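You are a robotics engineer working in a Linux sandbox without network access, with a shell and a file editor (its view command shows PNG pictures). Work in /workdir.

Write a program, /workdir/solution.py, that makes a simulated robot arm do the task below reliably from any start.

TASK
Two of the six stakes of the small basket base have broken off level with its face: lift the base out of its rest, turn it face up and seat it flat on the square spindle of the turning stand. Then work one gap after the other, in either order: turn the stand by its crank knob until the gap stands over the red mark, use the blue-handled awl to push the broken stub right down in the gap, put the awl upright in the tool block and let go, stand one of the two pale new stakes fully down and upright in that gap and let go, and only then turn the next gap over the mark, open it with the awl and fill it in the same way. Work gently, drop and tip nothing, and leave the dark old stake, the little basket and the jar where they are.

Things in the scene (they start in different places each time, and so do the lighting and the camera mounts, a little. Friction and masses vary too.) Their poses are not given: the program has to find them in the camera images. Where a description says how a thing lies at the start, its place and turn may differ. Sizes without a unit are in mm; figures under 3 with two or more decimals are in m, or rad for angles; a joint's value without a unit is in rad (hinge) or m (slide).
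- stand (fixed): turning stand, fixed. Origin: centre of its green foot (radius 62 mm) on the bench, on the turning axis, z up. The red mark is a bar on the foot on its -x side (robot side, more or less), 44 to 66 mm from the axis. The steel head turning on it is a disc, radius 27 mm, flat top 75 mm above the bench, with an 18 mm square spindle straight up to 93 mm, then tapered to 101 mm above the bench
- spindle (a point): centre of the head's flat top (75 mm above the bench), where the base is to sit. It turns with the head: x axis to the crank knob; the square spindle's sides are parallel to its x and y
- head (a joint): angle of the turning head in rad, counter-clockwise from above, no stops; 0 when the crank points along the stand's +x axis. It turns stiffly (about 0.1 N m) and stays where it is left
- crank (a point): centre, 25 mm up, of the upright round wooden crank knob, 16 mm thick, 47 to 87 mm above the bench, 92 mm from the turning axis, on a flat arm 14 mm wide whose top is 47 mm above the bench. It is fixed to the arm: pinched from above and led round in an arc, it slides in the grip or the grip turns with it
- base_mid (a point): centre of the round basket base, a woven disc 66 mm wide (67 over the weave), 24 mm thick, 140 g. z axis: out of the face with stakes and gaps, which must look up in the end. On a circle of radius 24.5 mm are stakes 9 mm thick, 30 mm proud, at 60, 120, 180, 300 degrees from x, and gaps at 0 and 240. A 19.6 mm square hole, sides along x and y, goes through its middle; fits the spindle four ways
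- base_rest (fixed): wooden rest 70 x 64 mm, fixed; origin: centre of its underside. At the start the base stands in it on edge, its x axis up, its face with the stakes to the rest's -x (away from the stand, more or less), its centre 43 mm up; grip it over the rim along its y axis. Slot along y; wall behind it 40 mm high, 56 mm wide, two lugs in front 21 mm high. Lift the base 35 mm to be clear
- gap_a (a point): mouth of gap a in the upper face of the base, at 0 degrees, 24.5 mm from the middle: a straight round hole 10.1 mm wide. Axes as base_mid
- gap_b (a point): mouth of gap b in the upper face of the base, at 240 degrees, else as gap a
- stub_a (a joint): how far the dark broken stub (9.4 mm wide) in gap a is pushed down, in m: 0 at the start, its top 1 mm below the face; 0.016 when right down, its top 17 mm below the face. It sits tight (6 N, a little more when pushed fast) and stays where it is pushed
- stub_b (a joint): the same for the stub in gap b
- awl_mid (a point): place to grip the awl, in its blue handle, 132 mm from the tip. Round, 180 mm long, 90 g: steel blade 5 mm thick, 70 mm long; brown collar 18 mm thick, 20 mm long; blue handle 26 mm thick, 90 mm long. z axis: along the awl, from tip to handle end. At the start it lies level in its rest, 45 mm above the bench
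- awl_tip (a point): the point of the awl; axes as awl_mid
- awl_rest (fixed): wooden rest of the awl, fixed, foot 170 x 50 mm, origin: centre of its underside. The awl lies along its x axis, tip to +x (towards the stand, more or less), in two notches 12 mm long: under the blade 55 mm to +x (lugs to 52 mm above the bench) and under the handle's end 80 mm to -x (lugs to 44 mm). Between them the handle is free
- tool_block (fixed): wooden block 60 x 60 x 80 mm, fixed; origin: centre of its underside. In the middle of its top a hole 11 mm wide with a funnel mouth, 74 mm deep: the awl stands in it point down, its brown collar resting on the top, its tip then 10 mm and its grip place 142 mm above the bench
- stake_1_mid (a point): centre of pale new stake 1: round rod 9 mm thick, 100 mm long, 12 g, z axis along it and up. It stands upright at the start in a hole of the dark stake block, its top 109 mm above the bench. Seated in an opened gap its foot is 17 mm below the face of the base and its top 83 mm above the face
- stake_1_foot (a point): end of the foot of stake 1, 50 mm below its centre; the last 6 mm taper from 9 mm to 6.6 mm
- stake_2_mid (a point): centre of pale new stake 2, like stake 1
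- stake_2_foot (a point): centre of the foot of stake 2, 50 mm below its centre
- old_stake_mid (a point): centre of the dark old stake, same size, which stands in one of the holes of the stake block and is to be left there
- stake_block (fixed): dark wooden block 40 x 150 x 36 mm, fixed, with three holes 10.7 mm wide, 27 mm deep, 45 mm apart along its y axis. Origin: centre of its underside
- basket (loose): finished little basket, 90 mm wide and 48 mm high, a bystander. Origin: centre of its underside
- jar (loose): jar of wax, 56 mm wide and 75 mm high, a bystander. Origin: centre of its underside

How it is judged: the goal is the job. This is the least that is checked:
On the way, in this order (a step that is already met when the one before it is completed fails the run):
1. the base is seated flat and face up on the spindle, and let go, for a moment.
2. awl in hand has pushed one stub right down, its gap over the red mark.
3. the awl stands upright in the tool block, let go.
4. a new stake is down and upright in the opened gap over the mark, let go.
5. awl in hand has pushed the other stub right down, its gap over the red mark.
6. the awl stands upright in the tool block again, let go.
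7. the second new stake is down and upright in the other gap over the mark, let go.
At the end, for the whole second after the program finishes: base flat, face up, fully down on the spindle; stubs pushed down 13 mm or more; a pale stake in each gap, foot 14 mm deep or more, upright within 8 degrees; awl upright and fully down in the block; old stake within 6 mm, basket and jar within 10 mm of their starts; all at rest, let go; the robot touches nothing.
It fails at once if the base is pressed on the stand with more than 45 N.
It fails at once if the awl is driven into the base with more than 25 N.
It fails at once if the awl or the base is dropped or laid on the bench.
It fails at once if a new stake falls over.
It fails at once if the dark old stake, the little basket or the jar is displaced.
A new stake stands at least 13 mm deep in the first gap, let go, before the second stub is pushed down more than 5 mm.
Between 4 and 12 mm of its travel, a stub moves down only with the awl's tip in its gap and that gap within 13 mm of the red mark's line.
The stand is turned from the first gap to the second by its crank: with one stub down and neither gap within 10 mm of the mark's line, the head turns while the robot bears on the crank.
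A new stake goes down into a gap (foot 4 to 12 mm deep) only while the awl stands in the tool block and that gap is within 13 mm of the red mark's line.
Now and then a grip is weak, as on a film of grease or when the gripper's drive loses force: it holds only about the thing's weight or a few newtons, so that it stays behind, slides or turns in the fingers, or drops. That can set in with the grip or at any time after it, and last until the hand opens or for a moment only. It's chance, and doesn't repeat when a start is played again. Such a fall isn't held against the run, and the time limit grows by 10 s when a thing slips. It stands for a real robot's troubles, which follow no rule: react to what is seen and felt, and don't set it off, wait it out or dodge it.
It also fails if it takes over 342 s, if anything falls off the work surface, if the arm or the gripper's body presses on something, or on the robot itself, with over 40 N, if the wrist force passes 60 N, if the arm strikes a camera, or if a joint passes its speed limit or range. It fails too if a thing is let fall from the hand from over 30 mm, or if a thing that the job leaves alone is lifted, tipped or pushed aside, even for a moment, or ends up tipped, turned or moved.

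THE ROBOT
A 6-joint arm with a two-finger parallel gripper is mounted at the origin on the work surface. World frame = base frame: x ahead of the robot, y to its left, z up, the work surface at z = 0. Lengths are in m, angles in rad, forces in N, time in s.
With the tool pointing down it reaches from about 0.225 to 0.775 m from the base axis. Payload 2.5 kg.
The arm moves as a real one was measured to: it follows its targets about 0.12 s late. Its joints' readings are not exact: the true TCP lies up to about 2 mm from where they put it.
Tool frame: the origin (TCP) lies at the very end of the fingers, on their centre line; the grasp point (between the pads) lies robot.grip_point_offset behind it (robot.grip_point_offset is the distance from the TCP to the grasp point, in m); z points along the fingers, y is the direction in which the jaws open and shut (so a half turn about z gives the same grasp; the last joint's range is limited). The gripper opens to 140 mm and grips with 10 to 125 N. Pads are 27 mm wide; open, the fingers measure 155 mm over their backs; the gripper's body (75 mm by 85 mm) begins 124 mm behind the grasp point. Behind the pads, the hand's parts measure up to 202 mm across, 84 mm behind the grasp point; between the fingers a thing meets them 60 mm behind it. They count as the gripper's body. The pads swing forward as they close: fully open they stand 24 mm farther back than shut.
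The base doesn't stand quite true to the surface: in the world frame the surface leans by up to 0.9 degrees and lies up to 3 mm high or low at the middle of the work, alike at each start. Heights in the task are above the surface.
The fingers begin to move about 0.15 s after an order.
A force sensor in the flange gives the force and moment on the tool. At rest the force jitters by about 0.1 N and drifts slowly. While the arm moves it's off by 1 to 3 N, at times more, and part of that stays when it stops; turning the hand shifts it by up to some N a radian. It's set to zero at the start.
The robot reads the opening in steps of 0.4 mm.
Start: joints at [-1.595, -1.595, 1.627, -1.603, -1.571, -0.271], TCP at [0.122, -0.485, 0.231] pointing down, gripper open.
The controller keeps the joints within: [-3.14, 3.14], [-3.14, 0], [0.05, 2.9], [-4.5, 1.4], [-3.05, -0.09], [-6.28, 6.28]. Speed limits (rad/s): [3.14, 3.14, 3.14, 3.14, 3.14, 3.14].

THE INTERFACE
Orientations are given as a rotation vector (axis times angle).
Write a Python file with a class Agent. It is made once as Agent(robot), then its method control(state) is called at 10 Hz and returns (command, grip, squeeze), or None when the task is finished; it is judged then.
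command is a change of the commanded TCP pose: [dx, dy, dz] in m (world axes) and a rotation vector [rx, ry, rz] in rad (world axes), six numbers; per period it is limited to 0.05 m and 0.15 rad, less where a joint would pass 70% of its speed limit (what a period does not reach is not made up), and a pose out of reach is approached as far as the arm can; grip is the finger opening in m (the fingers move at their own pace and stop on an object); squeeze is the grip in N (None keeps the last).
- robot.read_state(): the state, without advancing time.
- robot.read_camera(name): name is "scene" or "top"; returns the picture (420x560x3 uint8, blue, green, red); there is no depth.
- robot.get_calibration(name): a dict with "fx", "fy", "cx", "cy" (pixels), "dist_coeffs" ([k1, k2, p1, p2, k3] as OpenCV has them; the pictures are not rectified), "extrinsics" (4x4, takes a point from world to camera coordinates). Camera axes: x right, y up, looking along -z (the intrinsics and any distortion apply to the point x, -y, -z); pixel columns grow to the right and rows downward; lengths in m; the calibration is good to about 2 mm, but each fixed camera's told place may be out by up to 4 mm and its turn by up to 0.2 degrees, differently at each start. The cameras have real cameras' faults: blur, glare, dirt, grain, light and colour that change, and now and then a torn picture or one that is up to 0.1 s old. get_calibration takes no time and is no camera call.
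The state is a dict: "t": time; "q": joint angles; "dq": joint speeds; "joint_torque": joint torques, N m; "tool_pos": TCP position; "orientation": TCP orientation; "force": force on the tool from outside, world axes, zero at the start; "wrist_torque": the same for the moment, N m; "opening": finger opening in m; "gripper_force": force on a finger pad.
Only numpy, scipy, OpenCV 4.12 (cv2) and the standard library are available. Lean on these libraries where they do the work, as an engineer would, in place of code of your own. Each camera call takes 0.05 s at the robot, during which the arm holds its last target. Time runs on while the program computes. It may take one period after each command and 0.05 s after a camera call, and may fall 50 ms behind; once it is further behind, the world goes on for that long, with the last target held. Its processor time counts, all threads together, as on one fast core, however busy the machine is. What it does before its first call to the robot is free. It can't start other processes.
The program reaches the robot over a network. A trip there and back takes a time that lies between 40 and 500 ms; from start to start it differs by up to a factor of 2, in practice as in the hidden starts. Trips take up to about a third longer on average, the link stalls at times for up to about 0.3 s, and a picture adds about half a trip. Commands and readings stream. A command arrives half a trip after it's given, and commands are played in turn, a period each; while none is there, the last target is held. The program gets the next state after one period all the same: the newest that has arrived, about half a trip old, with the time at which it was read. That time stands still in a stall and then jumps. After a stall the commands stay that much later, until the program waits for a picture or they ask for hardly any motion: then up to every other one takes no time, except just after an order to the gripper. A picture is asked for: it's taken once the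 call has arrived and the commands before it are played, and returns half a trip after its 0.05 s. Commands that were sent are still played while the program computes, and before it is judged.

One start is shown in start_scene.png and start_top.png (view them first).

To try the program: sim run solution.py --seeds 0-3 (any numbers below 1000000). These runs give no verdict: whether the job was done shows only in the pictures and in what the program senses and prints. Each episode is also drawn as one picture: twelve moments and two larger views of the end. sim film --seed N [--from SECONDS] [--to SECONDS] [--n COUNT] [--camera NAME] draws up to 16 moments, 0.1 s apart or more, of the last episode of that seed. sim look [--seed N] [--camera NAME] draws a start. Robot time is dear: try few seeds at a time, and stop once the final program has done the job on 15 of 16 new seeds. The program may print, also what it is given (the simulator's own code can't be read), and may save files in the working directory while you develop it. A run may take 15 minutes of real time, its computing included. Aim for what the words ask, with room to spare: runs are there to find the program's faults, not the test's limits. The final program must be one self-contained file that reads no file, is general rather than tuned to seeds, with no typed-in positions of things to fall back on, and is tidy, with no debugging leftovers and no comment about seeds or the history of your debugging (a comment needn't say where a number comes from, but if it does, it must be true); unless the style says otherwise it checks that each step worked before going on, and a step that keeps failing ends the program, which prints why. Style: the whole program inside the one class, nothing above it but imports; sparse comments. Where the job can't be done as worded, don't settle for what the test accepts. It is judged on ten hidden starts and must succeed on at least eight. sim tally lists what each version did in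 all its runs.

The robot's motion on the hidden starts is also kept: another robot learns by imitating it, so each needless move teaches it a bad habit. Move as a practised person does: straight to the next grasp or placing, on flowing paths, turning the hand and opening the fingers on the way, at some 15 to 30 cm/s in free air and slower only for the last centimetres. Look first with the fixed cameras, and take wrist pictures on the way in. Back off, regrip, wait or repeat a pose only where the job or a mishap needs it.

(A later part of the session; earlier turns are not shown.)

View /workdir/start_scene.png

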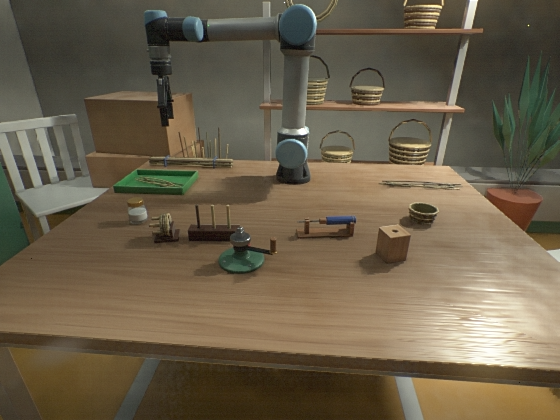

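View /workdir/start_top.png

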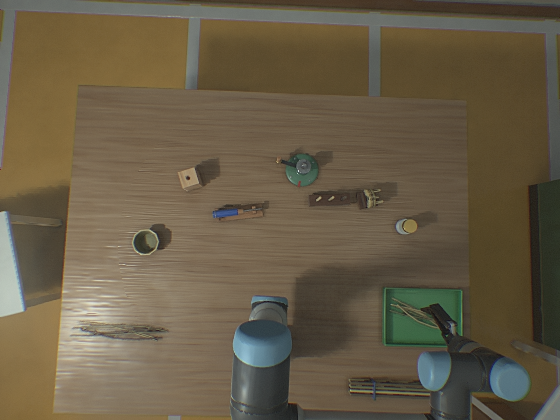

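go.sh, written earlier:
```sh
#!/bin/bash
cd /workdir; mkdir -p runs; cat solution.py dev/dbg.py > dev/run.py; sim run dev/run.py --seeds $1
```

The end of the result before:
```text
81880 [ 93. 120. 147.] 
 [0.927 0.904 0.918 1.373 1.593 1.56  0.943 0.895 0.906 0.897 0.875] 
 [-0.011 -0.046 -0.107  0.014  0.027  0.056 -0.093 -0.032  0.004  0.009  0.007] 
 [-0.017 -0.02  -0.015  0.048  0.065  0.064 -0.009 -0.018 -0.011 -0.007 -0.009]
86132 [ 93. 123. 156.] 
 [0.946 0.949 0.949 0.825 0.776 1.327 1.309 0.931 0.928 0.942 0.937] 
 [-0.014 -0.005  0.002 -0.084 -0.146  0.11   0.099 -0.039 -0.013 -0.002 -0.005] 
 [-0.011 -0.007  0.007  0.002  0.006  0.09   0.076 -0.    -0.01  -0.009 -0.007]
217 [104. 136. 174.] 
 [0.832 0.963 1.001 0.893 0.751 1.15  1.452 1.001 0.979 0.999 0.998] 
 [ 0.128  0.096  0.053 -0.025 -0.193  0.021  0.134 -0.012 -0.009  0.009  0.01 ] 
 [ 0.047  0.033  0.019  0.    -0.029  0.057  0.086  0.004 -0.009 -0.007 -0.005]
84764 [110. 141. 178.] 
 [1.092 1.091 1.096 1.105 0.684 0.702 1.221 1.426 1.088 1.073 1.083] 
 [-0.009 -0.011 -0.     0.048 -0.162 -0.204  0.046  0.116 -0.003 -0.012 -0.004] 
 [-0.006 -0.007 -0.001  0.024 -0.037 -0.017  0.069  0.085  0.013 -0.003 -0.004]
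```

```bash
cd /workdir; python3 - <<'E'
s=open('solution.py').read()
def R(a,b,n=1):
    global s
    assert s.count(a)>=1,a
    s=s.replace(a,b)
R('''            if n > 4:
                cv2.fillConvexPoly(labels, cv2.convexHull(ring), first + 2, 8, 4)
''','''            if n > 4:
                cv2.fillConvexPoly(labels, cv2.convexHull(ring), first + 2, 8, 4)
            if paint in self.SHADED:
                axis = ring[n:].mean(0) - ring[:n].mean(0)
                across = np.array([axis[1], -axis[0]]) / (np.hypot(*axis) + 1e-6)
                side = (ring - ring.mean(0)) @ across
                for k, edge in ((3, side.max() / 3), (4, side.min() / 3)):
                    strip = ring - np.maximum(side - edge, 0)[:, None] * across
                    cv2.fillConvexPoly(labels, cv2.convexHull(np.int32(strip)), first + k, 8, 4)
''')
R('''    CHANNELS = np.float32([[.33, .34, .33], [-1, 0, 1], [-.8, 1.6, -.8]])''','''    SHADED = ("stake", "new", "old", "weave", "knob", "collar", "handle")''')
R('''        image = pic[v:v + h, u:u + w] @ self.CHANNELS.T
''','''        blue, green, red = pic[150:260:4, 150:410:4].mean((0, 1)) + 1
        channels = np.float32([[.33, .34, .33], [-1, 0, 1], [-1.0 * green / blue, 2.5, -1.62 * green / red]])
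        image = pic[v:v + h, u:u + w] @ channels.T
''')
R('''        for _ in range(2):
            solve = np.linalg.solve((A.T * weight) @ A + 0.01 * np.eye(A.shape[1]), A.T * weight)
            colours = mean + solve @ (b - A.sum(1, keepdims=True) * mean)
''','''        paint, face = np.divmod(used[1:] - 1, 6)
        strip = np.isin(np.array(list(self.PAINT))[paint], self.SHADED) & (face >= 2)
        alike = (paint[:, None] == paint) & strip[:, None] & strip
        ridge = 0.01 * np.eye(len(paint)) + np.array(self.TIE)[:, None, None] * (np.diag(alike.sum(1)) - alike)
        for _ in range(2):
            solve = np.linalg.inv((A.T * weight) @ A + ridge) @ (A.T * weight)
            colours = mean + np.einsum("ckp,pc->kc", solve, b - A.sum(1, keepdims=True) * mean)
''')
R("J -= e.A @ (e.solve @ J)",'J -= e.A @ (e.solve @ J.T).T')
R("    SHADED =","    TIE = (0.02, 0.3, 100)\n    SHADED =")
R("image=image, seen=seen)","image=image, seen=seen, channels=channels)")
R("self.CHANNELS","e.channels")
R('''        if len(cameras) > 1:
            self.correct_arm''','''        self.note("foot", (hand @ found - hand @ self.in_hand)[:3, 3])
        if len(cameras) > 1:
            self.correct_arm''')
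open('solution.py','w').write(s)
E
cat > dev/ins.py <<'E'
import pickle,sys,numpy as np,cv2,time
sys.path.insert(0,'.');sys.path.insert(0,'dev')
from solution import Agent
from off import Fake
np.set_printoptions(precision=1,suppress=True,linewidth=220)
for r in sys.argv[1:]:
    d=pickle.load(open('runs/r_%s.pkl'%r,'rb')); a=Agent(Fake(d)); done=set()
    for i,p,v in d['snaps'][1:]:
        p={n:np.float32(p[n]) for n in p}; a.pictures=lambda *k:p
        key=(v['held'],len(v.get('gaps',[])))
        if v['held'] and key not in done:
            done.add(key)
            a.__dict__.update(pickle.loads(pickle.dumps(v))); N={}; a.note=lambda k,*x:N.__setitem__(k,x); t=time.time(); a.inspect(tuple(p))
            print(r,'%.1f'%v['state']['t'],N['inspect'][0],N['inspect'][1],'%.1f deg q%.2f'%N['inspect'][2:4],'foot',N['foot'][0],'%.2fs'%(time.time()-t),N.get('slides',[''])[0])
        elif not v['held'] and v.get('seated') and len(p)==2 and v['gaps'] and v['state']['opening']>.01:
            a.__dict__.update(pickle.loads(pickle.dumps(v))); a.note=lambda k,*x:print('      ',k,*[round(float(y),2) if isinstance(y,(float,np.floating)) else y for y in x]); 
            try: a.check_work()
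            except Exception as e: print(repr(e))
E
OMP_NUM_THREADS=1 python3 dev/ins.py 81880 86132 217 84764
```

```text
81880 10.8 base [2.4 0.  4.4] -1.0 deg q0.92 foot [ 4.4 -2.1 -1.4] 0.08s 
81880 27.6 awl [-0.2  1.7 -1.1] 0.0 deg q0.96 foot [ 1.7 -0.9  0.7] 0.14s [ 14.  17.  20.  22.  32.  48.  83. 100.  93.  82.  73.  68.  62.  48.  35.]
81880 47.1 stake_1 [-2.3  0.   0.1] -0.2 deg q0.99 foot [ 0.  -2.6 -0.1] 0.06s [ 83.  85.  87.  89.  93.  96.  99. 100.  96.  89.  82.  74.  68.  64. -15.]
81880 92.9 stake_2 [-2.   0.  -0.7] -0.5 deg q0.94 foot [ 0.  -2.8  0.7] 0.06s [ 83.  84.  86.  89.  93.  96.  99. 100.  98.  94.  90.  84.  79.  73. -18.]
86132 10.6 base [-0.3 -0.  -0.4] 0.3 deg q0.96 foot [-0.1  0.4  0. ] 0.06s 
       base [-0.5  0. ] [-0.5 -0. ] 0.91 0.49
86132 26.7 awl [0.8 0.1 1.2] -0.1 deg q0.96 foot [-0.1  0.5 -1.4] 0.13s [ 20.  25.  30.  37.  55.  71.  95. 100.  93.  85.  80.  80.  75.  64.  53.]
       standing awl 0.98
       base [-0.4  0. ] [0.6 0. ] 0.91 0.39
86132 44.0 stake_1 [ 0.4  0.  -0.1] 0.6 deg q0.95 foot [-0.  -1.4  0.1] 0.06s [  82.   84.   86.   88.   92.   95.   98.  100.   98.   93.   87.   76.   71.   65. -143.]
217 10.4 base [-0.9 -0.   0.2] 0.4 deg q0.93 foot [-0.   0.5 -0.8] 0.07s 
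       base [-0.5  0.8] [-0.5  0.4] 0.9 0.51
217 26.5 awl [-0.5  0.2  0.6] -0.2 deg q0.93 foot [ 0.2 -0.5 -0.8] 0.13s [  9.  11.  15.  20.  36.  57.  84. 100.  92.  82.  68.  63.  59.  48.  39.]
       standing awl 0.97
       base [-0.7  0.6] [-0.1  0.2] 0.9 0.03
217 43.0 stake_1 [ 0.5 -0.  -1. ] -0.7 deg q0.89 foot [-0.  -0.6  1. ] 0.06s [  73.   75.   78.   83.   88.   92.   97.  100.  100.   95.   88.   81.   73.   67. -184.]
       standing stake_1 0.7
       base [ 0.1 -0.3] [-2.2  0.4] 0.9 2.18
217 74.2 awl [1.2 0.2 0.2] -0.4 deg q0.93 foot [0.2 0.1 0.7] 0.13s [  9.   8.  15.  16.  28.  46.  70. 100. 102.  90.  76.  72.  72.  62.  49.]
       standing stake_1 0.97
       standing awl 0.97
       base [-0.1 -0.4] [-0.9 -0.8] 0.92 2.27
217 92.0 stake_2 [ 0.8 -0.  -1. ] -1.0 deg q0.90 foot [-0.  -0.8  1. ] 0.07s [  68.   71.   75.   80.   85.   91.   96.  100.  100.   96.   88.   82.   75.   69. -175.]
84764 10.9 base [-1.4 -0.   0.6] 1.6 deg q0.96 foot [-0.1  0.7 -1.5] 0.07s 
       base [-0.3  0.8] [-0.9 -0.2] 0.94 0.91
84764 26.8 awl [-1.2  0.2  1.9] -0.3 deg q0.96 foot [ 0.2 -0.3 -2.2] 0.14s [ 25.  30.  35.  43.  56.  66.  96. 100.  89.  84.  75.  70.  65.  51.  39.]
       standing awl 0.98
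       base [-0.3  0.7] [-0.1  0.1] 0.93 0.95
84764 44.6 stake_1 [ 1.  -0.  -0.7] -0.6 deg q0.96 foot [-0.   0.1  0.7] 0.06s [ 68.  72.  76.  81.  86.  91.  97. 100.  98.  91.  85.  77.  72.  64.  -9.]
       standing stake_1 0.96
       base [-0.2 -0.5] [0.6 0. ] 0.93 -0.63
84764 99.3 awl [0.9 0.3 0.5] -0.6 deg q0.95 foot [ 0.3 -0.3  0.3] 0.13s [ 19.  22.  28.  32.  41.  52.  66. 100.  90.  84.  75.  73.  72.  61.  49.]
       standing stake_1 0.97
       standing awl 0.98
       base [-0.3 -0.2] [ 0.3 -0.1] 0.92 -0.96
```

```bash
cd /workdir; python3 - <<'E'
s=open('solution.py').read()
def R(a,b):
    global s
    assert s.count(a)>=1,a
    s=s.replace(a,b)
def rep(a,b,new):
    global s
    i=s.index(a); j=s.index(b,i); s=s[:i]+new+s[j:]
R("self.crank = self.mark = self.empty = None","self.crank = self.mark = self.lost_at = None")
R("        self.empty = feats\n","")
R("self.trusted, self.missing, self.open_for, self.filled = False, None, self.opening, None","self.trusted, self.missing, self.open_for = False, None, self.opening")
R("self.filled = self.gaps.pop(0)","self.gaps.pop(0)")
R("(103, 8), (89.5, 25), (83, 3.5)], 14, 90)","(103, 8), (91, 25), (84, 3.5)], 3, 14, 93)")
R("if not bears and height < 90:","if not bears and height < 93:")
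R("if height > 90:","if height > 93:")
R("(12.5, 35), (5, 4)], 6, 16)","(13.5, 35), (6, 4)], 2.5, 6, 18)")
R("if height > 16:","if height > 18:")
R("(self.FACE + 1.5, 20), (self.FACE - 1.5, 3.5)","(self.FACE + 1.8, 20), (self.FACE - 1.8, 3.5)")
R("self.lower(over, zones, 5, self.STUB_DOWN + 3)","self.lower(over, zones, 2, 6, self.STUB_DOWN + 3, self.FACE - 2)")
R("[(self.STUB_DOWN, 3)], 5, self","[(self.STUB_DOWN, 3)], 2, 6, self")
R("(self.FACE + 1.5 - height) * self.UP, 0, 0], over(self.FACE + 1.5)]","(self.FACE + 1.8 - height) * self.UP, 0, 0], over(self.FACE + 1.8)]")
R("        self.correct_arm([(1, 0, 0)], [-aside[0]], 0.8 if k else 3)\n","        if k:\n            self.correct_arm([(1, 0, 0)], [-aside[0]], 0.8)\n")
rep("    def lower(self","    # ---------------------------------------------------------------- room",'''    def lower(self, over, zones, firm, limit, seat, rim=np.inf):
        """Lowers the held thing until it bears; returns its height and whether it bears.

        A firm load is enough below the height `seat` or above the height `rim`; between them it takes the limit.
        """
        blocked, height = 0, None
        for height, force in self.descent(over, zones, firm, limit):
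            blocked += force > (firm if height > rim else limit)
            if blocked > 5 or (force > firm and height < seat):
                self.goal[2] = self.felt()[2]
                return height, True
            yield from self.wait(1)
        return height, False

''')
R('''        yield from self.push_stub(over)''','''        if self.grip_is_weak():
            raise self.Mishap("the grip on the awl is too weak to push")
        yield from self.push_stub(over)''')
R("yield from self.close(25, meanwhile)","yield from self.close(18, meanwhile)")
rep("        self.in_hand = np.linalg.inv(self.hand(self.goal)) @ self.things.pop","        self.held, self.trusted, self.leave",'''        self.in_hand = self.between_pads(name, np.linalg.inv(self.hand(self.goal)) @ self.things.pop(name))
''')
R('''    def grip_point(self''','''    def between_pads(self, name, in_hand):
        """The pads centre a thing between them and turn its axis parallel to themselves."""
        point, axis = self.apply(in_hand, self.grip_point(name)), in_hand[:3, 2]
        return self.pose(point * (1, 0, 1), np.cross(axis, axis * (1, 0, 1))) @ self.pose(-point) @ in_hand

    def grip_point(self''')
R("q[2] += max(0, 2 - lowest)","q[2] += max(0, 2.5 - lowest)")
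rep("    def close(self","    def let_go",'''    def close(self, squeeze, meanwhile=None):
        """Closes the fingers; a grip that does not build up its force is taken anew."""
        self.open_for, self.squeeze = self.opening, squeeze
        for _ in range(4):
            self.opening, still, before = 0.0, 0, np.inf
            yield from self.wait(1)
            if meanwhile:
                meanwhile()
            while self.grip_is_weak() and still < 3:
                yield from self.wait(1)
                now = 1000 * self.state["opening"]
                still += (now >= before) * self.fresh * (1 if now < self.open_for - 4 else 0.1)
                before = now
            if not self.grip_is_weak() or self.state["opening"] < 0.002:
                return
            print("Mishap: the grip is weak")
            meanwhile = None
            yield from self.let_go(self.open_for)
        raise self.Failure("the gripper keeps closing without force")

    def grip_is_weak(self):
        return self.state["gripper_force"] < 0.5 * self.squeeze

''')
R('''            if self.held and self.state["opening"] < 0.002:
''','''            if self.held and self.grip_is_weak():
                self.trusted = False
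            if self.held and self.state["opening"] < 0.002:
''')
R('''        self.things.pop(name, None)
''','''        self.lost_at = self.things.pop(name, self.hand(self.felt()))[:3, 3]
''')
rep("    def recover(self","    # ---------------------------------------------------------------- gripping",'''    def recover(self):
        self.trusted = False
        if self.missing:
            yield from self.find_again()
        elif not self.held:
            yield from self.let_go(self.open_for)

    def find_again(self):
        """Brakes and looks for the lost thing in its holders; failing that, clears the view and searches the bench."""
        name, self.missing = self.missing, None
        for share in (0.6, 0.25, 0, 0, 0):
            self.goal = self.goal + share * self.last_move
            yield
        T = self.seen_in_holder(name, self.pictures(("top", "scene")))
        if T is None:
            aside = np.r_[self.polar(390, -1.0, 250), np.pi / 2, 0]
            yield from self.travel(self.nearest(aside), np.zeros(3), 40)
            yield from self.wait(2)
        for _ in range(3):
            if T is None:
                pics = self.pictures(("top", "scene"), 2)
                T = self.seen_in_holder(name, pics)
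                T = self.seen_lying(name, pics) if T is None else T
        if T is None:
            raise self.Failure(f"the {name} is nowhere to be seen lying still")
        self.things[name] = T
        self.note("found again", name, T[:3, 3], T[:3, 2])
        if name == "base" and T[2, 3] > 80:
            self.note_seated()
        elif name in self.STAKES and self.stands(name):
            self.gap_filled()

''')
rep("    def check_standing","    def inspect",'''    def check_standing(self, pics):
        for name in self.STAKES + (("awl",) if self.opened or not self.gaps else ()):
            if self.stands(name) and self.fit_standing(name, self.things[name], pics)[1] < 0.3:
                if self.fit_standing(name, self.things[name], self.pictures(("scene",), 3))[1] < 0.3:
                    raise self.Failure(f"the {name} no longer stands where it was put")

    def fit_standing(self, name, T, pics):
        """Fits the lean of a rod that stands in a hole; returns its pose, the fit's quality and its yellowness."""
        def leaning(x):
            return self.pose(T[:3, 3], (x[0], 0, 0))
        cam = self.cams["scene"]
        holders = [n for n in ("base", "stand", "rack", "block", "old", *self.STAKES) if n != name]
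        view = cam, pics["scene"], self.scenery(holders) + self.arm_parts()[-2:]
        x, quality = self.fit([view], lambda x: self.put(leaning(x), self.parts(name)), [0], [0.012], [0.04], 5)
        e = self.explain(view, self.put(leaning(x), self.parts(name)), 0.7)
        cover = e.A.sum(1) * e.seen.ravel() if e else 0
        yellow = (e.image - e.back)[..., 2].ravel() @ cover / (cover @ cover * e.back[..., 0].mean()) if e else 0
        self.note("standing", name, quality, yellow, np.degrees(x))
        return leaning(x), quality, yellow

''')
rep("    def seen_in_holder","    def arm_parts",'''    def seen_in_holder(self, name, pics):
        if name in self.STAKES:
            holes = [self.things["rack"] @ self.pose((0, y, 9)) for y in (-45, 0, 45)] + [self.pose(self.gap_point(self.STUB_DOWN))]
            free = [T for T in holes if all(np.linalg.norm(T[:3, 3] - other[:3, 3]) > 8 for other in self.things.values())]
            T, quality, yellow = max((self.fit_standing(name, T, pics) for T in free), key=lambda c: c[1] * c[2])
            return T if quality > 0.5 and yellow > 0.04 else None
        if name == "awl":
            homes = [self.things["awl_rest"] @ self.awl_in_rest(), self.pose(self.things["block"][:3, 3] + 10 * self.UP)]
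        else:
            homes = [self.things["rest"] @ self.base_in_rest()]
            homes += [self.things["stand"] @ self.flat(0, 0, self.crank + k * np.pi / 2, 87) for k in range(4)]
        feats = self.features_without(pics, self.arm_parts())
        moves = self.grid((1, 0, 0), (0, 1, 0), 12, 2)
        guesses = [(*self.match_both(feats, self.put(T, self.parts(name)), moves), T) for T in homes]
        score, move, T = max(guesses, key=lambda c: c[0])
        self.note("holder", [round(g[0], 2) for g in guesses], move)
        if score < (0.5 if name == "awl" else 0.3):
            return None
        if T[2, 2] > 0.9:
            return T if np.linalg.norm(move) < 6 else None
        return self.fit_loose(name, self.pose(move) @ T, pics, self.parts_of("rest" if name == "base" else "awl_rest"))

    def seen_lying(self, name, pics):
        """Searches the bench for a fallen thing; a rod that fell upright has its foot nearer to where it fell."""
        on_side = (0, np.pi / 2, 0)
        if name == "base":
            postures = [(self.pose(12 * self.UP), 20), (self.pose(42 * self.UP, (np.pi, 0, 0)), 20)]
            postures += [(self.pose(33 * self.UP, on_side) @ self.flat(0, 0, k * np.pi / 3), 20) for k in range(6)]
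        else:
            postures = [(self.pose((-90, 0, 13), on_side) if name == "awl" else self.pose((-50, 0, 4.5), on_side), 8)]
        feats = self.features_without(pics, self.arm_parts() + self.scenery())
        guesses = [(*self.search(feats, self.put(T, self.parts(name)), np.radians(np.arange(0, 360, step))), T) for T, step in postures]
        score, place, T = max(guesses, key=lambda c: c[0])
        self.note("lying", [round(g[0], 2) for g in guesses], place)
        if score < 0.2:
            return None
        if name in self.STAKES and (place[:2] - self.lost_at[:2]) @ self.polar(1, place[2])[:2] < 0:
            place[2] += np.pi
        T = self.fit_loose(name, self.flat(*place) @ T, pics, [], 0.3)
        again = None if T is None else self.fit_loose(name, T, self.pictures(("top", "scene")), [], 0.3)
        return again if again is not None and np.linalg.norm(again[:3, 3] - T[:3, 3]) < 2.5 else None

    def fit_loose(self, name, T, pics, support, freedom=2.0):
        """Fits all six freedoms of a thing that is not in the hand; `freedom` is the room in height and tilt."""
        middle = self.apply(T, self.grip_point(name) * 0.6)
        lever = 25 if name == "base" else 60

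        def moved(x):
            return self.pose(middle + x[:3], x[3:] / lever) @ self.pose(-middle) @ T
        masked = self.arm_parts() + self.scenery([n for n in self.things if not (support and "rest" in n)])
        views = [(self.cams[n], pic, masked) for n, pic in pics.items()]
        x, quality = self.fit(views, lambda x: support + self.put(moved(x), self.parts(name)), np.zeros(6), np.ones(6),
                              [4, 4, freedom, 2 * freedom, 2 * freedom, 4], 8)
        self.note("loose", x, quality)
        return moved(x) if quality > 0.5 else None

    def features_without(self, pics, parts):
        return {n: self.features(pic) * (1 - self.mask(self.cams[n], parts, (0, 0, 560, 420), 1))[..., None] for n, pic in pics.items()}

''')
R('self.parts_of("rest" if name == "base" else "awl_rest")','self.scenery(["rest" if name == "base" else "awl_rest"])')
R('''        if quality < 0.6:
            feats''','''        if quality < 0.7:
            feats''')
R("for turn in np.radians(np.arange(-90, 91, 5)):","for turn in np.radians(np.arange(-30, 31, 3) if name in self.STAKES else np.arange(-90, 91, 5)):")
R("found, quality = max([(found, quality + 0.05)] + others, key=lambda c: c[1])","""rival = max(others, key=lambda c: self.evidence(side, drawn(c[0])))
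            if rival[1] > quality + 0.1 and self.evidence(side, drawn(rival[0])) > 1.3 * self.evidence(side, drawn(found)):
                found, quality = rival""")
R('''        self.note("foot", (hand @ found - hand @ self.in_hand)[:3, 3])
''','''        self.note("foot", (hand @ found - hand @ self.in_hand)[:3, 3])
        if quality < 0.45:
            raise self.Mishap(f"the {name} cannot be made out in the hand")
        if name in self.STAKES and np.linalg.norm(found[:3, 3] - self.in_hand[:3, 3]) < 3:
            found[:3, 3] = (found[:3, 3] + self.in_hand[:3, 3]) / 2
''')
R("            yield from self.follow([grasp + np.r_[70 * back, 0, 0]], 120)\n","            yield from self.follow([grasp + np.r_[90 * back, 0, 0]], 120)\n")
open('solution.py','w').write(s)
E
cat > dev/hold.py <<'E'
import pickle,sys,numpy as np,cv2,time
sys.path.insert(0,'.');sys.path.insert(0,'dev')
from solution import Agent
from off import Fake
np.set_printoptions(precision=1,suppress=True,linewidth=220)
for r in sys.argv[1:]:
    d=pickle.load(open('runs/r_%s.pkl'%r,'rb')); a=Agent(Fake(d))
    for i,p,v in d['snaps'][1:]:
        if len(p)<2: continue
        p={n:np.float32(p[n]) for n in p}
        for name in('base','awl','stake_1','stake_2'):
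            a.__dict__.update(pickle.loads(pickle.dumps(v))); N=[]; a.note=lambda k,*x:N.append(x); a.gaps=a.gaps or [0.]
            if name[0]=='s' and not v['seated']: continue
            T0=a.things.pop(name,None); 
            if name!='base' and 'base' not in a.things: continue
            T=a.seen_in_holder(name,p)
            print(r,'%.1f'%v['state']['t'],v['held'],name,None if T0 is None else T0[:3,3],'->',None if T is None else T[:3,3],[tuple(round(float(y),2) for y in n[1:3]) for n in N] if name[0]=='s' else N)
E
OMP_NUM_THREADS=1 python3 dev/hold.py 217 84764 | sed 's/array//g;s/np.float[0-9]*//g'
```

```text
217 5.9 None base [ 423.9 -186.4   43. ] -> None [([0.27, 0.51, 0.5, 0.5, 0.51], ([12.,  6.,  0.]))]
217 5.9 None awl [384.3 252.8  45. ] -> [384.  252.7  45.7] [([0.88, 0.12], ([0., 0., 0.])), (([ 0.2, -0.2,  1. ,  0.2, -1.1, -0.4]), (0.959573782153624))]
217 23.1 None base [500.6  72.7  87. ] -> None [([0.05, 0.25, 0.27, 0.27, 0.26], ([0., 4., 0.]))]
217 23.1 None awl [384.3 252.8  45. ] -> None [([0.04, 0.17], ([ 10., -12.,   0.]))]
217 23.1 None stake_1 [ 589.4 -269.6    9. ] -> [ 589.4 -269.6    9. ] [(0.95, 0.15), (0.64, -0.01)]
217 23.1 None stake_2 [ 572.5 -358.     9. ] -> [ 572.5 -358.     9. ] [(0.89, 0.16), (0.64, -0.01)]
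217 26.5 awl base [500.1  73.1  87. ] -> None [([0.03, 0.31, 0.3, 0.33, 0.29], ([12.,  8.,  0.]))]
217 26.5 awl awl None -> None [([-0.07, 0.13], ([ 12., -12.,   0.]))]
217 26.5 awl stake_1 [ 589.4 -269.6    9. ] -> [ 589.4 -269.6    9. ] [(0.96, 0.14), (0.47, 0.01)]
217 26.5 awl stake_2 [ 572.5 -358.     9. ] -> [ 572.5 -358.     9. ] [(0.9, 0.17), (0.47, 0.01)]
217 39.9 None base [500.1  73.1  87. ] -> [500.6  72.7  87. ] [([-0.04, 0.42, 0.42, 0.47, 0.42], ([0., 4., 0.]))]
217 39.9 None awl [675.8 198.6  10. ] -> [675.8 198.6  10. ] [([-0.1, 0.8], ([0., 2., 0.]))]
217 39.9 None stake_1 [ 589.4 -269.6    9. ] -> None [(0.0, 0.0), (0.81, -0.0)]
217 39.9 None stake_2 [ 572.5 -358.     9. ] -> [ 572.5 -358.     9. ] [(0.75, 0.12), (0.81, -0.0)]
217 71.1 None base [500.7  72.   87. ] -> None [([0.03, 0.18, 0.21, 0.19, 0.19], ([10., 12.,  0.]))]
217 71.1 None awl [675.8 198.6  10. ] -> None [([-0.06, 0.1], ([-12.,   8.,   0.]))]
217 71.1 None stake_1 [514.   51.4  82. ] -> None [(-0.75, -0.0), (0.0, 0.0)]
217 71.1 None stake_2 [ 572.5 -358.     9. ] -> [ 572.5 -358.     9. ] [(-0.75, -0.0), (0.9, 0.16), (0.0, 0.0)]
217 74.2 awl base [500.6  71.7  87. ] -> None [([0.01, 0.3, 0.31, 0.32, 0.3], ([12.,  6.,  0.]))]
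217 74.2 awl awl None -> None [([-0.06, 0.13], ([ 10., -12.,   0.]))]
217 74.2 awl stake_1 [514.   51.4  82. ] -> None [(-0.26, -0.0), (0.49, -0.01)]
217 74.2 awl stake_2 [ 572.5 -358.     9. ] -> [ 572.5 -358.     9. ] [(-0.26, -0.0), (0.9, 0.16), (0.58, 0.01)]
217 88.3 None base [500.6  71.7  87. ] -> None [([0.06, 0.41, 0.43, 0.43, 0.4], ([10., 12.,  0.]))]
217 88.3 None awl [675.8 198.6  10. ] -> [675.8 198.6  10. ] [([-0.05, 0.81], ([0., 2., 0.]))]
217 88.3 None stake_1 [514.   51.4  82. ] -> None [(-0.34, -0.0), (0.78, -0.07)]
217 88.3 None stake_2 [ 572.5 -358.     9. ] -> None [(-0.34, -0.0), (0.0, 0.0), (0.83, -0.0)]
84764 6.3 None base [ 477.3 -180.6   43. ] -> None [([0.29, 0.52, 0.52, 0.53, 0.53], ([12.,  4.,  0.]))]
84764 6.3 None awl [488.1 251.   45. ] -> [489.1 249.9  46.6] [([0.88, 0.01], ([0., 0., 0.])), (([ 0.7, -1.1,  2.4,  0.4,  0.7,  0.2]), (0.9296618984870035))]
84764 23.2 None base [601.   76.9  87. ] -> None [([0.06, 0.26, 0.27, 0.25, 0.24], ([0., 2., 0.]))]
84764 23.2 None awl [488.1 251.   45. ] -> None [([0.04, 0.04], ([ 12., -12.,   0.]))]
84764 23.2 None stake_1 [ 617.7 -271.9    9. ] -> [ 617.7 -271.9    9. ] [(0.95, 0.13), (-5.42, 0.0)]
84764 23.2 None stake_2 [ 628.1 -315.6    9. ] -> [ 628.1 -315.6    9. ] [(0.93, 0.13), (-5.42, 0.0)]
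84764 26.8 awl base [600.7  77.2  87. ] -> None [([0.03, 0.3, 0.28, 0.3, 0.29], ([-12.,   8.,   0.]))]
84764 26.8 awl awl None -> None [([-0.15, 0.03], ([ 12., -12.,   0.]))]
84764 26.8 awl stake_1 [ 617.7 -271.9    9. ] -> [ 617.7 -271.9    9. ] [(0.94, 0.12), (0.5, 0.01)]
84764 26.8 awl stake_2 [ 628.1 -315.6    9. ] -> [ 628.1 -315.6    9. ] [(0.9, 0.14), (0.5, 0.01)]
84764 41.2 None base [600.7  77.2  87. ] -> [601.   76.9  87. ] [([-0.01, 0.39, 0.41, 0.39, 0.38], ([0., 4., 0.]))]
84764 41.2 None awl [641.8 244.1  10. ] -> [641.8 244.1  10. ] [([-0.1, 0.83], ([0., 0., 0.]))]
84764 41.2 None stake_1 [ 617.7 -271.9    9. ] -> None [(0.0, 0.0), (-1.23, -0.0)]
84764 41.2 None stake_2 [ 628.1 -315.6    9. ] -> [ 628.1 -315.6    9. ] [(0.77, 0.08), (-1.23, -0.0)]
84764 96.4 None base [601.4  76.6  87. ] -> None [([-0.01, 0.18, 0.21, 0.18, 0.18], ([0., 8., 0.]))]
84764 96.4 None awl [641.8 244.1  10. ] -> None [([-0.14, 0.09], ([-12.,  10.,   0.]))]
84764 96.4 None stake_1 [607.3  52.8  82. ] -> None [(-0.24, -0.0), (-0.41, -0.0)]
84764 96.4 None stake_2 [ 628.1 -315.6    9. ] -> [ 628.1 -315.6    9. ] [(0.95, 0.11), (-0.24, -0.0), (-0.41, -0.0)]
84764 99.3 awl base [600.6  75.6  87. ] -> None [([0.06, 0.26, 0.26, 0.27, 0.26], ([-12.,  10.,   0.]))]
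84764 99.3 awl awl None -> None [([-0.14, 0.01], ([ 12., -12.,   0.]))]
84764 99.3 awl stake_1 [607.3  52.8  82. ] -> None [(-0.32, -0.0), (0.46, 0.01)]
84764 99.3 awl stake_2 [ 628.1 -315.6    9. ] -> [ 628.1 -315.6    9. ] [(0.9, 0.13), (-0.32, -0.0), (0.46, 0.01)]
84764 113.8 None base [600.6  75.6  87. ] -> None [([0.07, 0.39, 0.38, 0.37, 0.35], ([ 0., 12.,  0.]))]
84764 113.8 None awl [641.8 244.1  10. ] -> [641.8 244.1  10. ] [([-0.11, 0.83], ([0., 0., 0.]))]
84764 113.8 None stake_1 [607.3  52.8  82. ] -> None [(-0.14, 0.0), (-1.27, -0.0)]
84764 113.8 None stake_2 [ 628.1 -315.6    9. ] -> [ 628.1 -315.6    9. ] [(0.96, 0.14), (-0.14, 0.0), (-1.26, -0.0)]
84764 116.0 None base [600.6  76.   87. ] -> None [([0.08, 0.43, 0.41, 0.4, 0.38], ([ 0., 12.,  0.]))]
84764 116.0 None awl [641.8 244.1  10. ] -> [641.8 244.1  10. ] [([-0.1, 0.83], ([0., 0., 0.]))]
84764 116.0 None stake_1 [607.3  52.8  82. ] -> [ 628.1 -315.6    9. ] [(0.95, 0.13), (-0.57, 0.0), (-0.09, -0.0)]
84764 116.0 None stake_2 None -> [ 628.1 -315.6    9. ] [(0.95, 0.13), (-0.57, 0.0), (-0.12, -0.0)]
84764 118.5 None base [600.6  76.   87. ] -> None [([0.09, 0.41, 0.4, 0.39, 0.37], ([ 0., 12.,  0.]))]
84764 118.5 None awl [641.8 244.1  10. ] -> [641.8 244.1  10. ] [([-0.1, 0.84], ([0., 0., 0.]))]
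84764 118.5 None stake_1 [607.3  52.8  82. ] -> [ 628.1 -315.6    9. ] [(0.94, 0.14), (-0.14, 0.0), (-0.45, -0.0)]
84764 118.5 None stake_2 None -> [ 628.1 -315.6    9. ] [(0.94, 0.14), (-0.14, 0.0), (-0.42, -0.0)]
```

```bash
cd /workdir; python3 - <<'E'
s=open('solution.py').read()
def R(a,b):
    global s
    assert s.count(a)>=1,a
    s=s.replace(a,b)
def rep(a,b,new):
    global s
    i=s.index(a); j=s.index(b,i); s=s[:i]+new+s[j:]
rep("    def check_standing","    def inspect",'''    def check_standing(self, pics):
        def there(name, pic):
            if name in self.STAKES:
                return self.fit_standing(name, self.things[name], pic)[1] > 0.025
            return self.match(self.cams["scene"], self.features(pic), self.scenery([name]), 3)[0] > 0.4
        for name in self.STAKES + (("awl",) if self.opened or not self.gaps else ()):
            if self.stands(name) and not there(name, pics["scene"]) and not there(name, self.pictures(("scene",), 3)["scene"]):
                raise self.Failure(f"the {name} no longer stands where it was put")

    def fit_standing(self, name, T, pic):
        """Fits the lean of a stake that stands in a hole; returns its pose and how yellow it is against its background."""
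        def leaning(x):
            return self.pose(T[:3, 3], (x[0], 0, 0))
        holders = [n for n in ("base", "stand", "rack", "block", "old", *self.STAKES) if n != name]
        view = self.cams["scene"], pic, self.scenery(holders) + self.arm_parts()[-2:]
        x, quality = self.fit([view], lambda x: self.put(leaning(x), self.parts(name)), [0], [0.012], [0.04], 5)
        if not (e := self.explain(view, self.put(leaning(x), self.parts(name)), 0.7)):
            return T, 0
        cover = e.A.sum(1) * e.seen.ravel()
        yellow = (e.image - e.back)[..., 2].ravel() @ cover / (cover @ cover * e.back[..., 0].mean())
        self.note("standing", name, quality, yellow, np.degrees(x))
        return leaning(x), yellow

''')
rep("    def seen_in_holder","    def seen_lying",'''    def seen_in_holder(self, name, pics):
        if name in self.STAKES:
            holes = [self.things["rack"] @ self.pose((0, y, 9)) for y in (-45, 0, 45)] + [self.pose(self.gap_point(self.STUB_DOWN))]
            free = [T for T in holes if all(np.linalg.norm(T[:3, 3] - other[:3, 3]) > 8 for other in self.things.values())]
            T, yellow = max((self.fit_standing(name, T, pics["scene"]) for T in free), key=lambda c: c[1])
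            return T if yellow > 0.04 else None
        feats = self.features_without(pics, self.arm_parts())
        if name == "awl":
            homes = dict(awl_rest=[self.things["awl_rest"] @ self.awl_in_rest() @ self.pose(d * self.UP) for d in range(-18, 19, 6)],
                         block=[self.things["block"] @ self.pose(10 * self.UP)])
        else:
            homes = dict(rest=[self.things["rest"] @ self.pose((0, y, 0)) @ self.base_in_rest() @ self.flat(0, 0, -y / 33) for y in range(-12, 13, 4)],
                         stand=[self.things["stand"] @ self.flat(0, 0, self.crank + k * np.pi / 2, 87) for k in range(4)])
        for holder, poses in homes.items():
            support = self.scenery([holder])
            options = [support + self.put(T, self.parts(name)) for T in poses]
            k = self.choose(feats, options, self.cams) if len(poses) > 1 else 0
            if self.choose(feats, [support, options[k]], self.cams):
                T = self.fit_loose(name, poses[k], pics, holder)
                if T is not None:
                    return poses[k] if holder == "block" else T
        return None

''')
R("T, pics, [], 0.3)","T, pics, None, 0.3)"); R('"scene")), [], 0.3)','"scene")), None, 0.3)')
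R("def fit_loose(self, name, T, pics, support, freedom=2.0)","def fit_loose(self, name, T, pics, holder, freedom=1.5)")
R('''        masked = self.arm_parts() + self.scenery([n for n in self.things if not (support and "rest" in n)])
''','''        support, masked = self.scenery([holder]), self.arm_parts() + self.scenery([n for n in self.things if n != holder])
''')
R('if name == "base" and T[2, 3] > 80:','if name == "base" and abs(T[2, 3] - 87) < 4:')
R('''            patch = self.unshade(feats[name][y:y + h, x:x + w]).ravel()
            looks = np.array([self.unshade(cv2.GaussianBlur(self.painted(cam, o, window), (0, 0), 0.7)).ravel() for o in options])
''','''            seen = feats[name][y:y + h, x:x + w].any(2)
            patch = self.unshade(feats[name][y:y + h, x:x + w])[seen].ravel()
            looks = np.array([self.unshade(self.soft(self.painted(cam, o, window), 0.7))[seen].ravel() for o in options])
''')
R("(usual @ usual), looks","(usual @ usual + 1e-6), looks")
open('solution.py','w').write(s)
E
sed -i "s/for name in('base','awl','stake_1','stake_2')/for name in('base','awl')/" dev/hold.py; OMP_NUM_THREADS=1 python3 dev/hold.py 217 84764 86132| sed 's/array//g;s/np.float[0-9]*//g' | cut -c1-150;  ./go.sh 2-5
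```

```text
217 5.9 None base [ 423.9 -186.4   43. ] -> [ 422.1 -186.7   42.5] [(([-9.7, -1.5, -0.5,  0.7,  0.2, -0.9]), (0.8613353347934181))]
217 5.9 None awl [384.3 252.8  45. ] -> [383.9 252.7  45.6] [(([ 0.1, -0.2,  1. ,  0.1, -1.5, -0.4]), (0.9596179757137955))]
217 23.1 None base [500.6  72.7  87. ] -> [499.9  73.7  87.7] [(([-0.7,  1. ,  0.7,  0.2,  0.2, -0.3]), (0.8987182003198919))]
217 23.1 None awl [384.3 252.8  45. ] -> None []
217 26.5 awl base [500.1  73.1  87. ] -> [499.4  71.6  87.8] [(([-1.3, -1. ,  0.8, -0.2,  1. , -2.5]), (0.9171382387700433))]
217 26.5 awl awl None -> None []
217 39.9 None base [500.1  73.1  87. ] -> [499.5  73.1  87.8] [(([-1.1,  0.5,  0.8, -0.3,  0.4, -0.1]), (0.9010336713457423))]
217 39.9 None awl [675.8 198.6  10. ] -> [675.8 198.6  10. ] [(([-2.6,  0.6,  0.5, -0. ,  1.6, -0.1]), (0.9343206077852774))]
217 71.1 None base [500.7  72.   87. ] -> [501.   72.2  87.1] [(([ 0.3, -0.5,  0.1, -0.1, -0.4, -0.4]), (0.9019491643005355))]
217 71.1 None awl [675.8 198.6  10. ] -> [675.8 198.6  10. ] [(([-1.1, -0.5, -0.1, -1.5,  0.9,  2.6]), (0.7387644830991362))]
217 74.2 awl base [500.6  71.7  87. ] -> [502.3  70.7  88.1] [(([ 1.7, -1.9,  1.1, -0.9, -0.8, -1.9]), (0.9256602407019529))]
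217 74.2 awl awl None -> None []
217 88.3 None base [500.6  71.7  87. ] -> [500.4  71.9  87.7] [(([-0.3, -0.7,  0.7, -0.2, -0. , -1.4]), (0.9147077429849289))]
217 88.3 None awl [675.8 198.6  10. ] -> [675.8 198.6  10. ] [(([-1.8,  0.3,  0.3, -0.1,  1.2, -1.3]), (0.9336652658619645))]
84764 6.3 None base [ 477.3 -180.6   43. ] -> [ 477.1 -180.2   42.1] [(([-0.1,  0.4, -0.9,  0.2,  2.7, -0.6]), (0.896329415341991))]
84764 6.3 None awl [488.1 251.   45. ] -> [488.9 250.   46.4] [(([ 0.6, -1. ,  2.3,  0.8, -0.2,  0.2]), (0.9296462777170909))]
84764 23.2 None base [601.   76.9  87. ] -> [600.3  77.9  87.5] [(([-0.8,  1.1,  0.5,  0.2,  0.6, -0.4]), (0.9357291637682154))]
84764 23.2 None awl [488.1 251.   45. ] -> [490.2 250.3  47.1] [(([ 0.1, -1.3,  0.7, -1.1, -0. ,  1.5]), (0.7857428488035556))]
84764 26.8 awl base [600.7  77.2  87. ] -> [599.7  77.1  87.2] [(([-1.3,  0.3,  0.2, -0.3,  0.7, -0.3]), (0.9499252982756269))]
84764 26.8 awl awl None -> None []
84764 41.2 None base [600.7  77.2  87. ] -> [600.2  77.5  87.6] [(([-0.8,  0.7,  0.6, -0.1,  0.8, -0.4]), (0.9348563612325103))]
84764 41.2 None awl [641.8 244.1  10. ] -> [641.8 244.1  10. ] [(([ 0.5,  0.1, -0.1, -0. ,  0.2, -1.5]), (0.922781284436926))]
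84764 96.4 None base [601.4  76.6  87. ] -> [597.6  74.8  86.8] [(([-3.4, -2. , -0.2, -2.3,  0.6, -1.9]), (0.9242830198982733))]
84764 96.4 None awl [641.8 244.1  10. ] -> [641.8 244.1  10. ] [(([-5.5, -1.4, -0.4, -1.6,  3. , -1.5]), (0.8521400524480551))]
84764 99.3 awl base [600.6  75.6  87. ] -> [599.   76.1  87. ] [(([-2. , -0.8, -0. , -0.3,  0.5,  0.3]), (0.932612172221805))]
84764 99.3 awl awl None -> None []
84764 113.8 None base [600.6  75.6  87. ] -> [600.3  76.5  87.6] [(([-0.7, -0.3,  0.6,  0. ,  0.5,  0.2]), (0.9201103352047748))]
84764 113.8 None awl [641.8 244.1  10. ] -> [641.8 244.1  10. ] [(([ 0.5,  0.3, -0.1,  0.1,  0.2, -1.3]), (0.9259415728122574))]
84764 116.0 None base [600.6  76.   87. ] -> [600.5  76.4  87.7] [(([-0.6, -0.5,  0.7, -0.1,  0.5,  0.3]), (0.9169425621980186))]
84764 116.0 None awl [641.8 244.1  10. ] -> [641.8 244.1  10. ] [(([ 0.6,  0.3, -0.1,  0. ,  0.2, -1.4]), (0.9276908474674115))]
84764 118.5 None base [600.6  76.   87. ] -> [600.3  76.4  87.6] [(([-0.7, -0.4,  0.6, -0. ,  0.5,  0.3]), (0.9200149536391765))]
84764 118.5 None awl [641.8 244.1  10. ] -> [641.8 244.1  10. ] [(([ 0.6,  0.3, -0.1,  0.1,  0.2, -1.1]), (0.9268249072985701))]
86132 6.1 None base [ 467.  -361.1   43. ] -> [ 466.7 -359.9   42.2] [(([-0.3,  1.2, -0.8,  1.4, -0.4, -1.1]), (0.8829930590289468))]
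86132 6.1 None awl [453.2  84.6  45. ] -> [453.2  83.4  46.4] [(([ 0.6, -1.1,  1.8,  0.4, -0.1, -0.5]), (0.9084868388916538))]
86132 23.3 None base [538.9 -83.3  87. ] -> [538.3 -82.9  87. ] [(([-0.6,  0.4,  0. ,  0.4, -0.1, -0.2]), (0.9136718912976116))]
86132 23.3 None awl [453.2  84.6  45. ] -> [453.9  83.   45.1] [(([ 0. , -1.8,  0.8,  0.5,  0.2,  0.5]), (0.5248968631239246))]
86132 26.7 awl base [538.3 -83.3  87. ] -> [537.7 -83.3  87.1] [(([-1.2, -0. ,  0.1, -0.1,  0.2, -0.2]), (0.9412744000676073))]
86132 26.7 awl awl None -> None []
86132 41.3 None base [538.3 -83.3  87. ] -> [538.5 -83.   87.1] [(([-0.4,  0.3,  0.1,  0.4, -0.1, -0.1]), (0.9086228538148288))]
86132 41.3 None awl [566.3 283.9  10. ] -> [566.3 283.9  10. ] [(([ 0.3, -0.8,  0.8, -0.2, -0.6,  0.9]), (0.9226817244325399))]
seed 2: ran (118.19 s, 4.69 s of it while the program computed)
  peaks (forces smoothed over 0.04 s; joint_speed as a share of its limit): {'wrist_N': 10.25, 'joint_speed': 0.44}
  printed:
    6.3 hand [0. 0. 0.] [ 1.54 -0.04 -0.51] 0.88
    6.3 offset [ 1.49 -0.04 -0.19] [ 1.49 -0.04 -0.19]
    10.8 inspect base [-0.36 -0.   -0.57] 0.14 0.94
    10.8 foot [-0.09  0.66  0.14]
    14.5 base seated 88.85 True
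    /workdir/runs/r_86132.pkl
    14.9 turn 68.48
    20.4 crank gave 0.21 -0.67 [-0.76  0.83  0.  ]
    20.4 offset [ 1.59 -0.15 -0.19] [ 0.1  -0.11  0.  ]
    23.3 base [-0.49  0.54] [-0.39  0.17] 0.91 0.39
    26.8 inspect awl [-0.93  0.15  1.82] -1.72 0.96
    26.8 foot [-0.15  5.84 -0.58]
    26.8 offset [ 1.49 -0.19 -0.19] [-0.09 -0.04  0.  ]
    Mishap: the awl slides in the fingers
    33.3 inspect awl [-8.65  0.   -3.92] 2.07 0.94
    33.3 foot [-0.   -1.12  8.81]
    34.2 inspect awl [0.38 0.   1.11] 0.22 0.94
    34.2 foot [-0.    0.05 -1.07]
    37.5 awl stood 10.61 True
    40.3 base [-0.26  0.07] [ 0.8  -1.08] 0.96 -0.41
    43.8 inspect awl [-1.28  0.31 -0.39] 0.03 0.96
    43.8 foot [-0.31  0.55  1.18]
    43.8 offset [ 1.35 -0.23 -0.19] [-0.15 -0.05  0.  ]
    46.5 stub touched 98.27
    50.2 stub down 81.38
    55.0 awl stood 11.29 True
    58.5 base [-0.26  0.51] [-0.93  1.01] 0.9 0.52
    61.3 inspect stake_1 [ 0.36  0.   -1.39] 0.76 0.89
    61.3 foot [-0.   -1.54  1.4 ]
    65.5 stake 0 0 82.5 True
    65.9 turn 120.52
    71.6 crank gave 0.17 -1.03 [-1.19 -1.27  0.  ]
    71.6 offset [ 1.39 -0.15 -0.19] [0.04 0.08 0.  ]
    75.1 standing stake_1 0.97 0.14 [0.6]
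    75.1 base [ 0.05 -0.64] [0.18 0.08] 0.96 -0.18
    78.6 inspect awl [ 1.23 -0.04 -0.32] -0.33 0.95
    78.6 foot [-0.04 -0.12  1.1 ]
    78.6 offset [ 1.37 -0.14 -0.19] [-0.02  0.01  0.  ]
    Mishap: the grip on the awl is too weak to push
    81.3 inspect awl [-3.56 -0.    2.02] -1.78 0.95
    81.3 foot [-0.   -5.07 -3.91]
    86.0 awl stood 6.08 False
    88.8 standing stake_1 0.97 0.14 [0.55]
    88.8 base [ 0.04 -0.7 ] [-0.03  0.05] 0.96 -0.15
    92.4 inspect awl [ 1.23 -0.33 -0.16] -0.24 0.96
    92.4 foot [-0.33  0.22  0.99]
    92.4 offset [ 1.22 -0.11 -0.19] [-0.14  0.04  0.  ]
    95.0 stub touched 98.04
    98.8 stub down 81.2
    103.6 awl stood 11.11 True
    107.2 standing stake_1 0.96 0.17 [0.3]
    107.2 base [-0.12 -0.64] [-0.02 -0.67] 0.89 -0.13
    110.3 inspect stake_2 [-0.65 -0.   -0.33] -0.28 0.91
    110.3 foot [-0.   -1.09  0.33]
    114.7 stake 0 0 81.93 True
    116.1 standing stake_1 0.95 0.16 [0.31]
    116.1 standing stake_2 0.91 0.17 [0.3]
seed 3: ran (61.96 s, 3.22 s of it while the program computed)
  peaks (forces smoothed over 0.04 s; joint_speed as a share of its limit): {'wrist_N': 9.73, 'joint_speed': 0.4}
  printed:
    6.3 hand [0. 0. 0.] [-0.02 -1.67  0.57] 0.96
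    6.3 offset [-0.02 -1.62  0.22] [-0.02 -1.62  0.22]
    10.6 inspect base [-0.98 -0.    0.02] 0.42 0.92
    10.6 foot [-0.06  0.7  -0.73]
    14.3 base seated 89.23 True
    /workdir/runs/r_217.pkl
    14.7 turn 88.33
    20.1 crank gave -0.41 -2.13 [0.92 1.05 0.  ]
    20.1 offset [ 0.15 -1.43  0.22] [0.16 0.19 0.  ]
    23.7 base [-0.55  0.55] [-0.65  0.3 ] 0.9 0.65
    Mishap: the grip is weak
    28.3 inspect awl [-0.54  0.22  0.42] -0.29 0.93
    28.3 foot [ 0.22 -0.74 -0.68]
    28.3 offset [ 0.28 -1.5   0.22] [ 0.13 -0.07  0.  ]
    30.4 stub touched 98.89
    34.3 stub down 82.05
    38.5 awl stood 11.69 True
    41.9 base [-0.79  0.54] [0.38 0.02] 0.91 0.26
    45.0 inspect stake_1 [ 0.43 -0.   -0.47] -0.7 0.87
    45.0 foot [-0.   -0.66  0.48]
    49.3 stake 0 0 82.09 True
    49.7 turn 120.26
    56.1 crank gave -0.33 -0.76 [-1.55  0.77  0.  ]
    56.1 offset [ 0.15 -1.39  0.22] [-0.12  0.11  0.  ]
    Stopped: the stake_1 no longer stands where it was put
seed 4: ran (237.07 s, 4.42 s of it while the program computed)
  peaks (forces smoothed over 0.04 s; joint_speed as a share of its limit): {'wrist_N': 31.5, 'joint_speed': 0.38}
  printed:
    6.6 hand [-2.  0.  0.] [-1.5  -1.52  0.76] 0.96
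    6.6 offset [-1.45 -1.47  0.29] [-1.45 -1.47  0.29]
    11.2 inspect base [-1.53 -0.    0.59] 2.07 0.96
    11.2 foot [-0.12  0.76 -1.6 ]
    /workdir/runs/r_84764.pkl
    15.0 base seated 88.83 True
    15.4 turn 65.42
    20.7 crank gave -0.25 -1.43 [-0.72  0.8   0.  ]
    20.7 offset [-1.57 -1.34  0.29] [-0.12  0.13  0.  ]
    23.7 base [-0.31  0.86] [-0.71 -0.09] 0.94 0.71
    27.2 inspect awl [ 1.34 -0.41  1.32] 0.4 0.95
    27.2 foot [ 0.41 -0.91 -1.87]
    27.2 offset [-1.32 -1.22  0.29] [0.25 0.11 0.  ]
    29.8 stub touched 98.15
    33.6 stub down 81.26
    38.2 awl stood 11.06 True
    41.8 base [-0.36  0.62] [-0.19 -0.19] 0.93 0.89
    45.2 inspect stake_1 [-1.02 -0.    2.26] 1.62 0.95
    45.2 foot [ 0.   -1.49 -2.22]
    49.4 stake 0 0 84.91 True
    49.8 turn 120.89
    55.6 crank gave -0.65 -1.55 [-1.24 -1.23  0.  ]
    55.6 offset [-1.5  -1.5   0.29] [-0.18 -0.27  0.  ]
    58.7 standing stake_1 0.95 0.15 [-0.01]
    58.7 base [-0.52 -0.69] [0.67 0.03] 0.93 -0.67
    61.7 inspect awl [0.9  0.26 0.07] -0.64 0.95
    61.7 foot [ 0.26 -0.77  0.59]
    61.7 offset [-1.38 -1.55  0.29] [ 0.12 -0.05  0.  ]
    64.4 stub touched 97.86
    68.0 stub down 81.06
    72.5 awl stood 10.75 True
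    76.3 standing stake_1 0.97 0.16 [-0.11]
    76.3 base [-0.49 -0.65] [ 0.23 -0.12] 0.92 -0.9
    80.0 inspect stake_2 [ 1.35 -0.   -0.35] -0.9 0.92
    80.0 foot [-0.   -0.04  0.36]
    84.3 stake 0 0 86.86 True
    88.5 stake 2.2 180 86.72 True
    92.7 stake 2.2 0 86.75 True
    96.9 stake 2.2 120 86.73 True
    101.1 stake 2.2 300 86.74 True
    105.0 stake 2.2 60 86.88 True
    109.4 stake 2.2 240 86.67 True
    113.7 stake 4.2 0 86.81 True
    117.6 stake 4.2 36 86.84 True
    121.7 stake 4.2 72 86.73 True
    125.7 stake 4.2 108 86.86 True
    127.9 stake 4.2 144 98.41 True
    131.6 stake 4.2 180 86.74 True
    136.2 stake 4.2 216 86.47 True
    140.6 stake 4.2 252 86.82 True
    144.7 stake 4.2 288 86.84 True
    148.9 stake 4.2 324 86.68 True
    Mishap: the stake does not find the gap
    150.3 inspect stake_2 [0.04 0.   1.53] -0.28 0.94
    150.3 foot [ 0.   -0.37 -1.53]
    154.6 stake 0 0 85.99 True
    158.8 stake 2.2 180 85.96 True
    163.0 stake 2.2 0 86.03 True
    167.2 stake 2.2 120 86.06 True
    171.3 stake 2.2 300 86.04 True
    175.4 stake 2.2 60 86.02 True
    179.6 stake 2.2 240 86.04 True
    183.9 stake 4.2 0 85.98 True
    188.1 stake 4.2 36 86.02 True
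    192.1 stake 4.2 72 86.09 True
    196.4 stake 4.2 108 86.08 True
    200.8 stake 4.2 144 86.03 True
    208.7 stake 4.2 180 85.93 True
    215.1 stake 4.2 216 86.02 True
    219.4 stake 4.2 252 86.0 True
    223.9 stake 4.2 288 86.05 True
    228.0 stake 4.2 324 86.0 True
    Mishap: the stake does not find the gap
    229.3 inspect stake_2 [-0.09  0.    1.47] 0.02 0.95
    229.3 foot [ 0.   -0.02 -1.47]
    233.5 stake 0 0 84.99 True
    234.9 standing stake_1 0.95 0.15 [-0.32]
    234.9 standing stake_2 0.94 0.14 [0.08]
seed 5: ran (18.6 s, 4.64 s of it while the program computed)
  peaks (forces smoothed over 0.04 s; joint_speed as a share of its limit): {'wrist_N': 2.84, 'joint_speed': 0.3}
  printed:
    7.2 hand [0. 0. 0.] [ 0.43 -1.48 -0.77] 0.94
    7.2 offset [ 0.41 -1.44 -0.29] [ 0.41 -1.44 -0.29]
    12.0 inspect base [-12.09   0.   -34.59] -38.05 0.87
    12.0 foot [ 7.91 29.48 17.12]
    15.6 inspect base [-33.6   -0.    -5.71] -84.84 0.77
    15.6 foot [ -5.38 -20.06  10.36]
    Stopped: the base has turned too far in the fingers
    /workdir/runs/r_78969.pkl
seed 2 drawn, picture: /workdir/pics/film_26_2.png
seed 3 drawn, picture: /workdir/pics/film_26_3.png
seed 4 drawn, picture: /workdir/pics/film_26_4.png
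seed 5 drawn, picture: /workdir/pics/film_26_5.png
4 run
```

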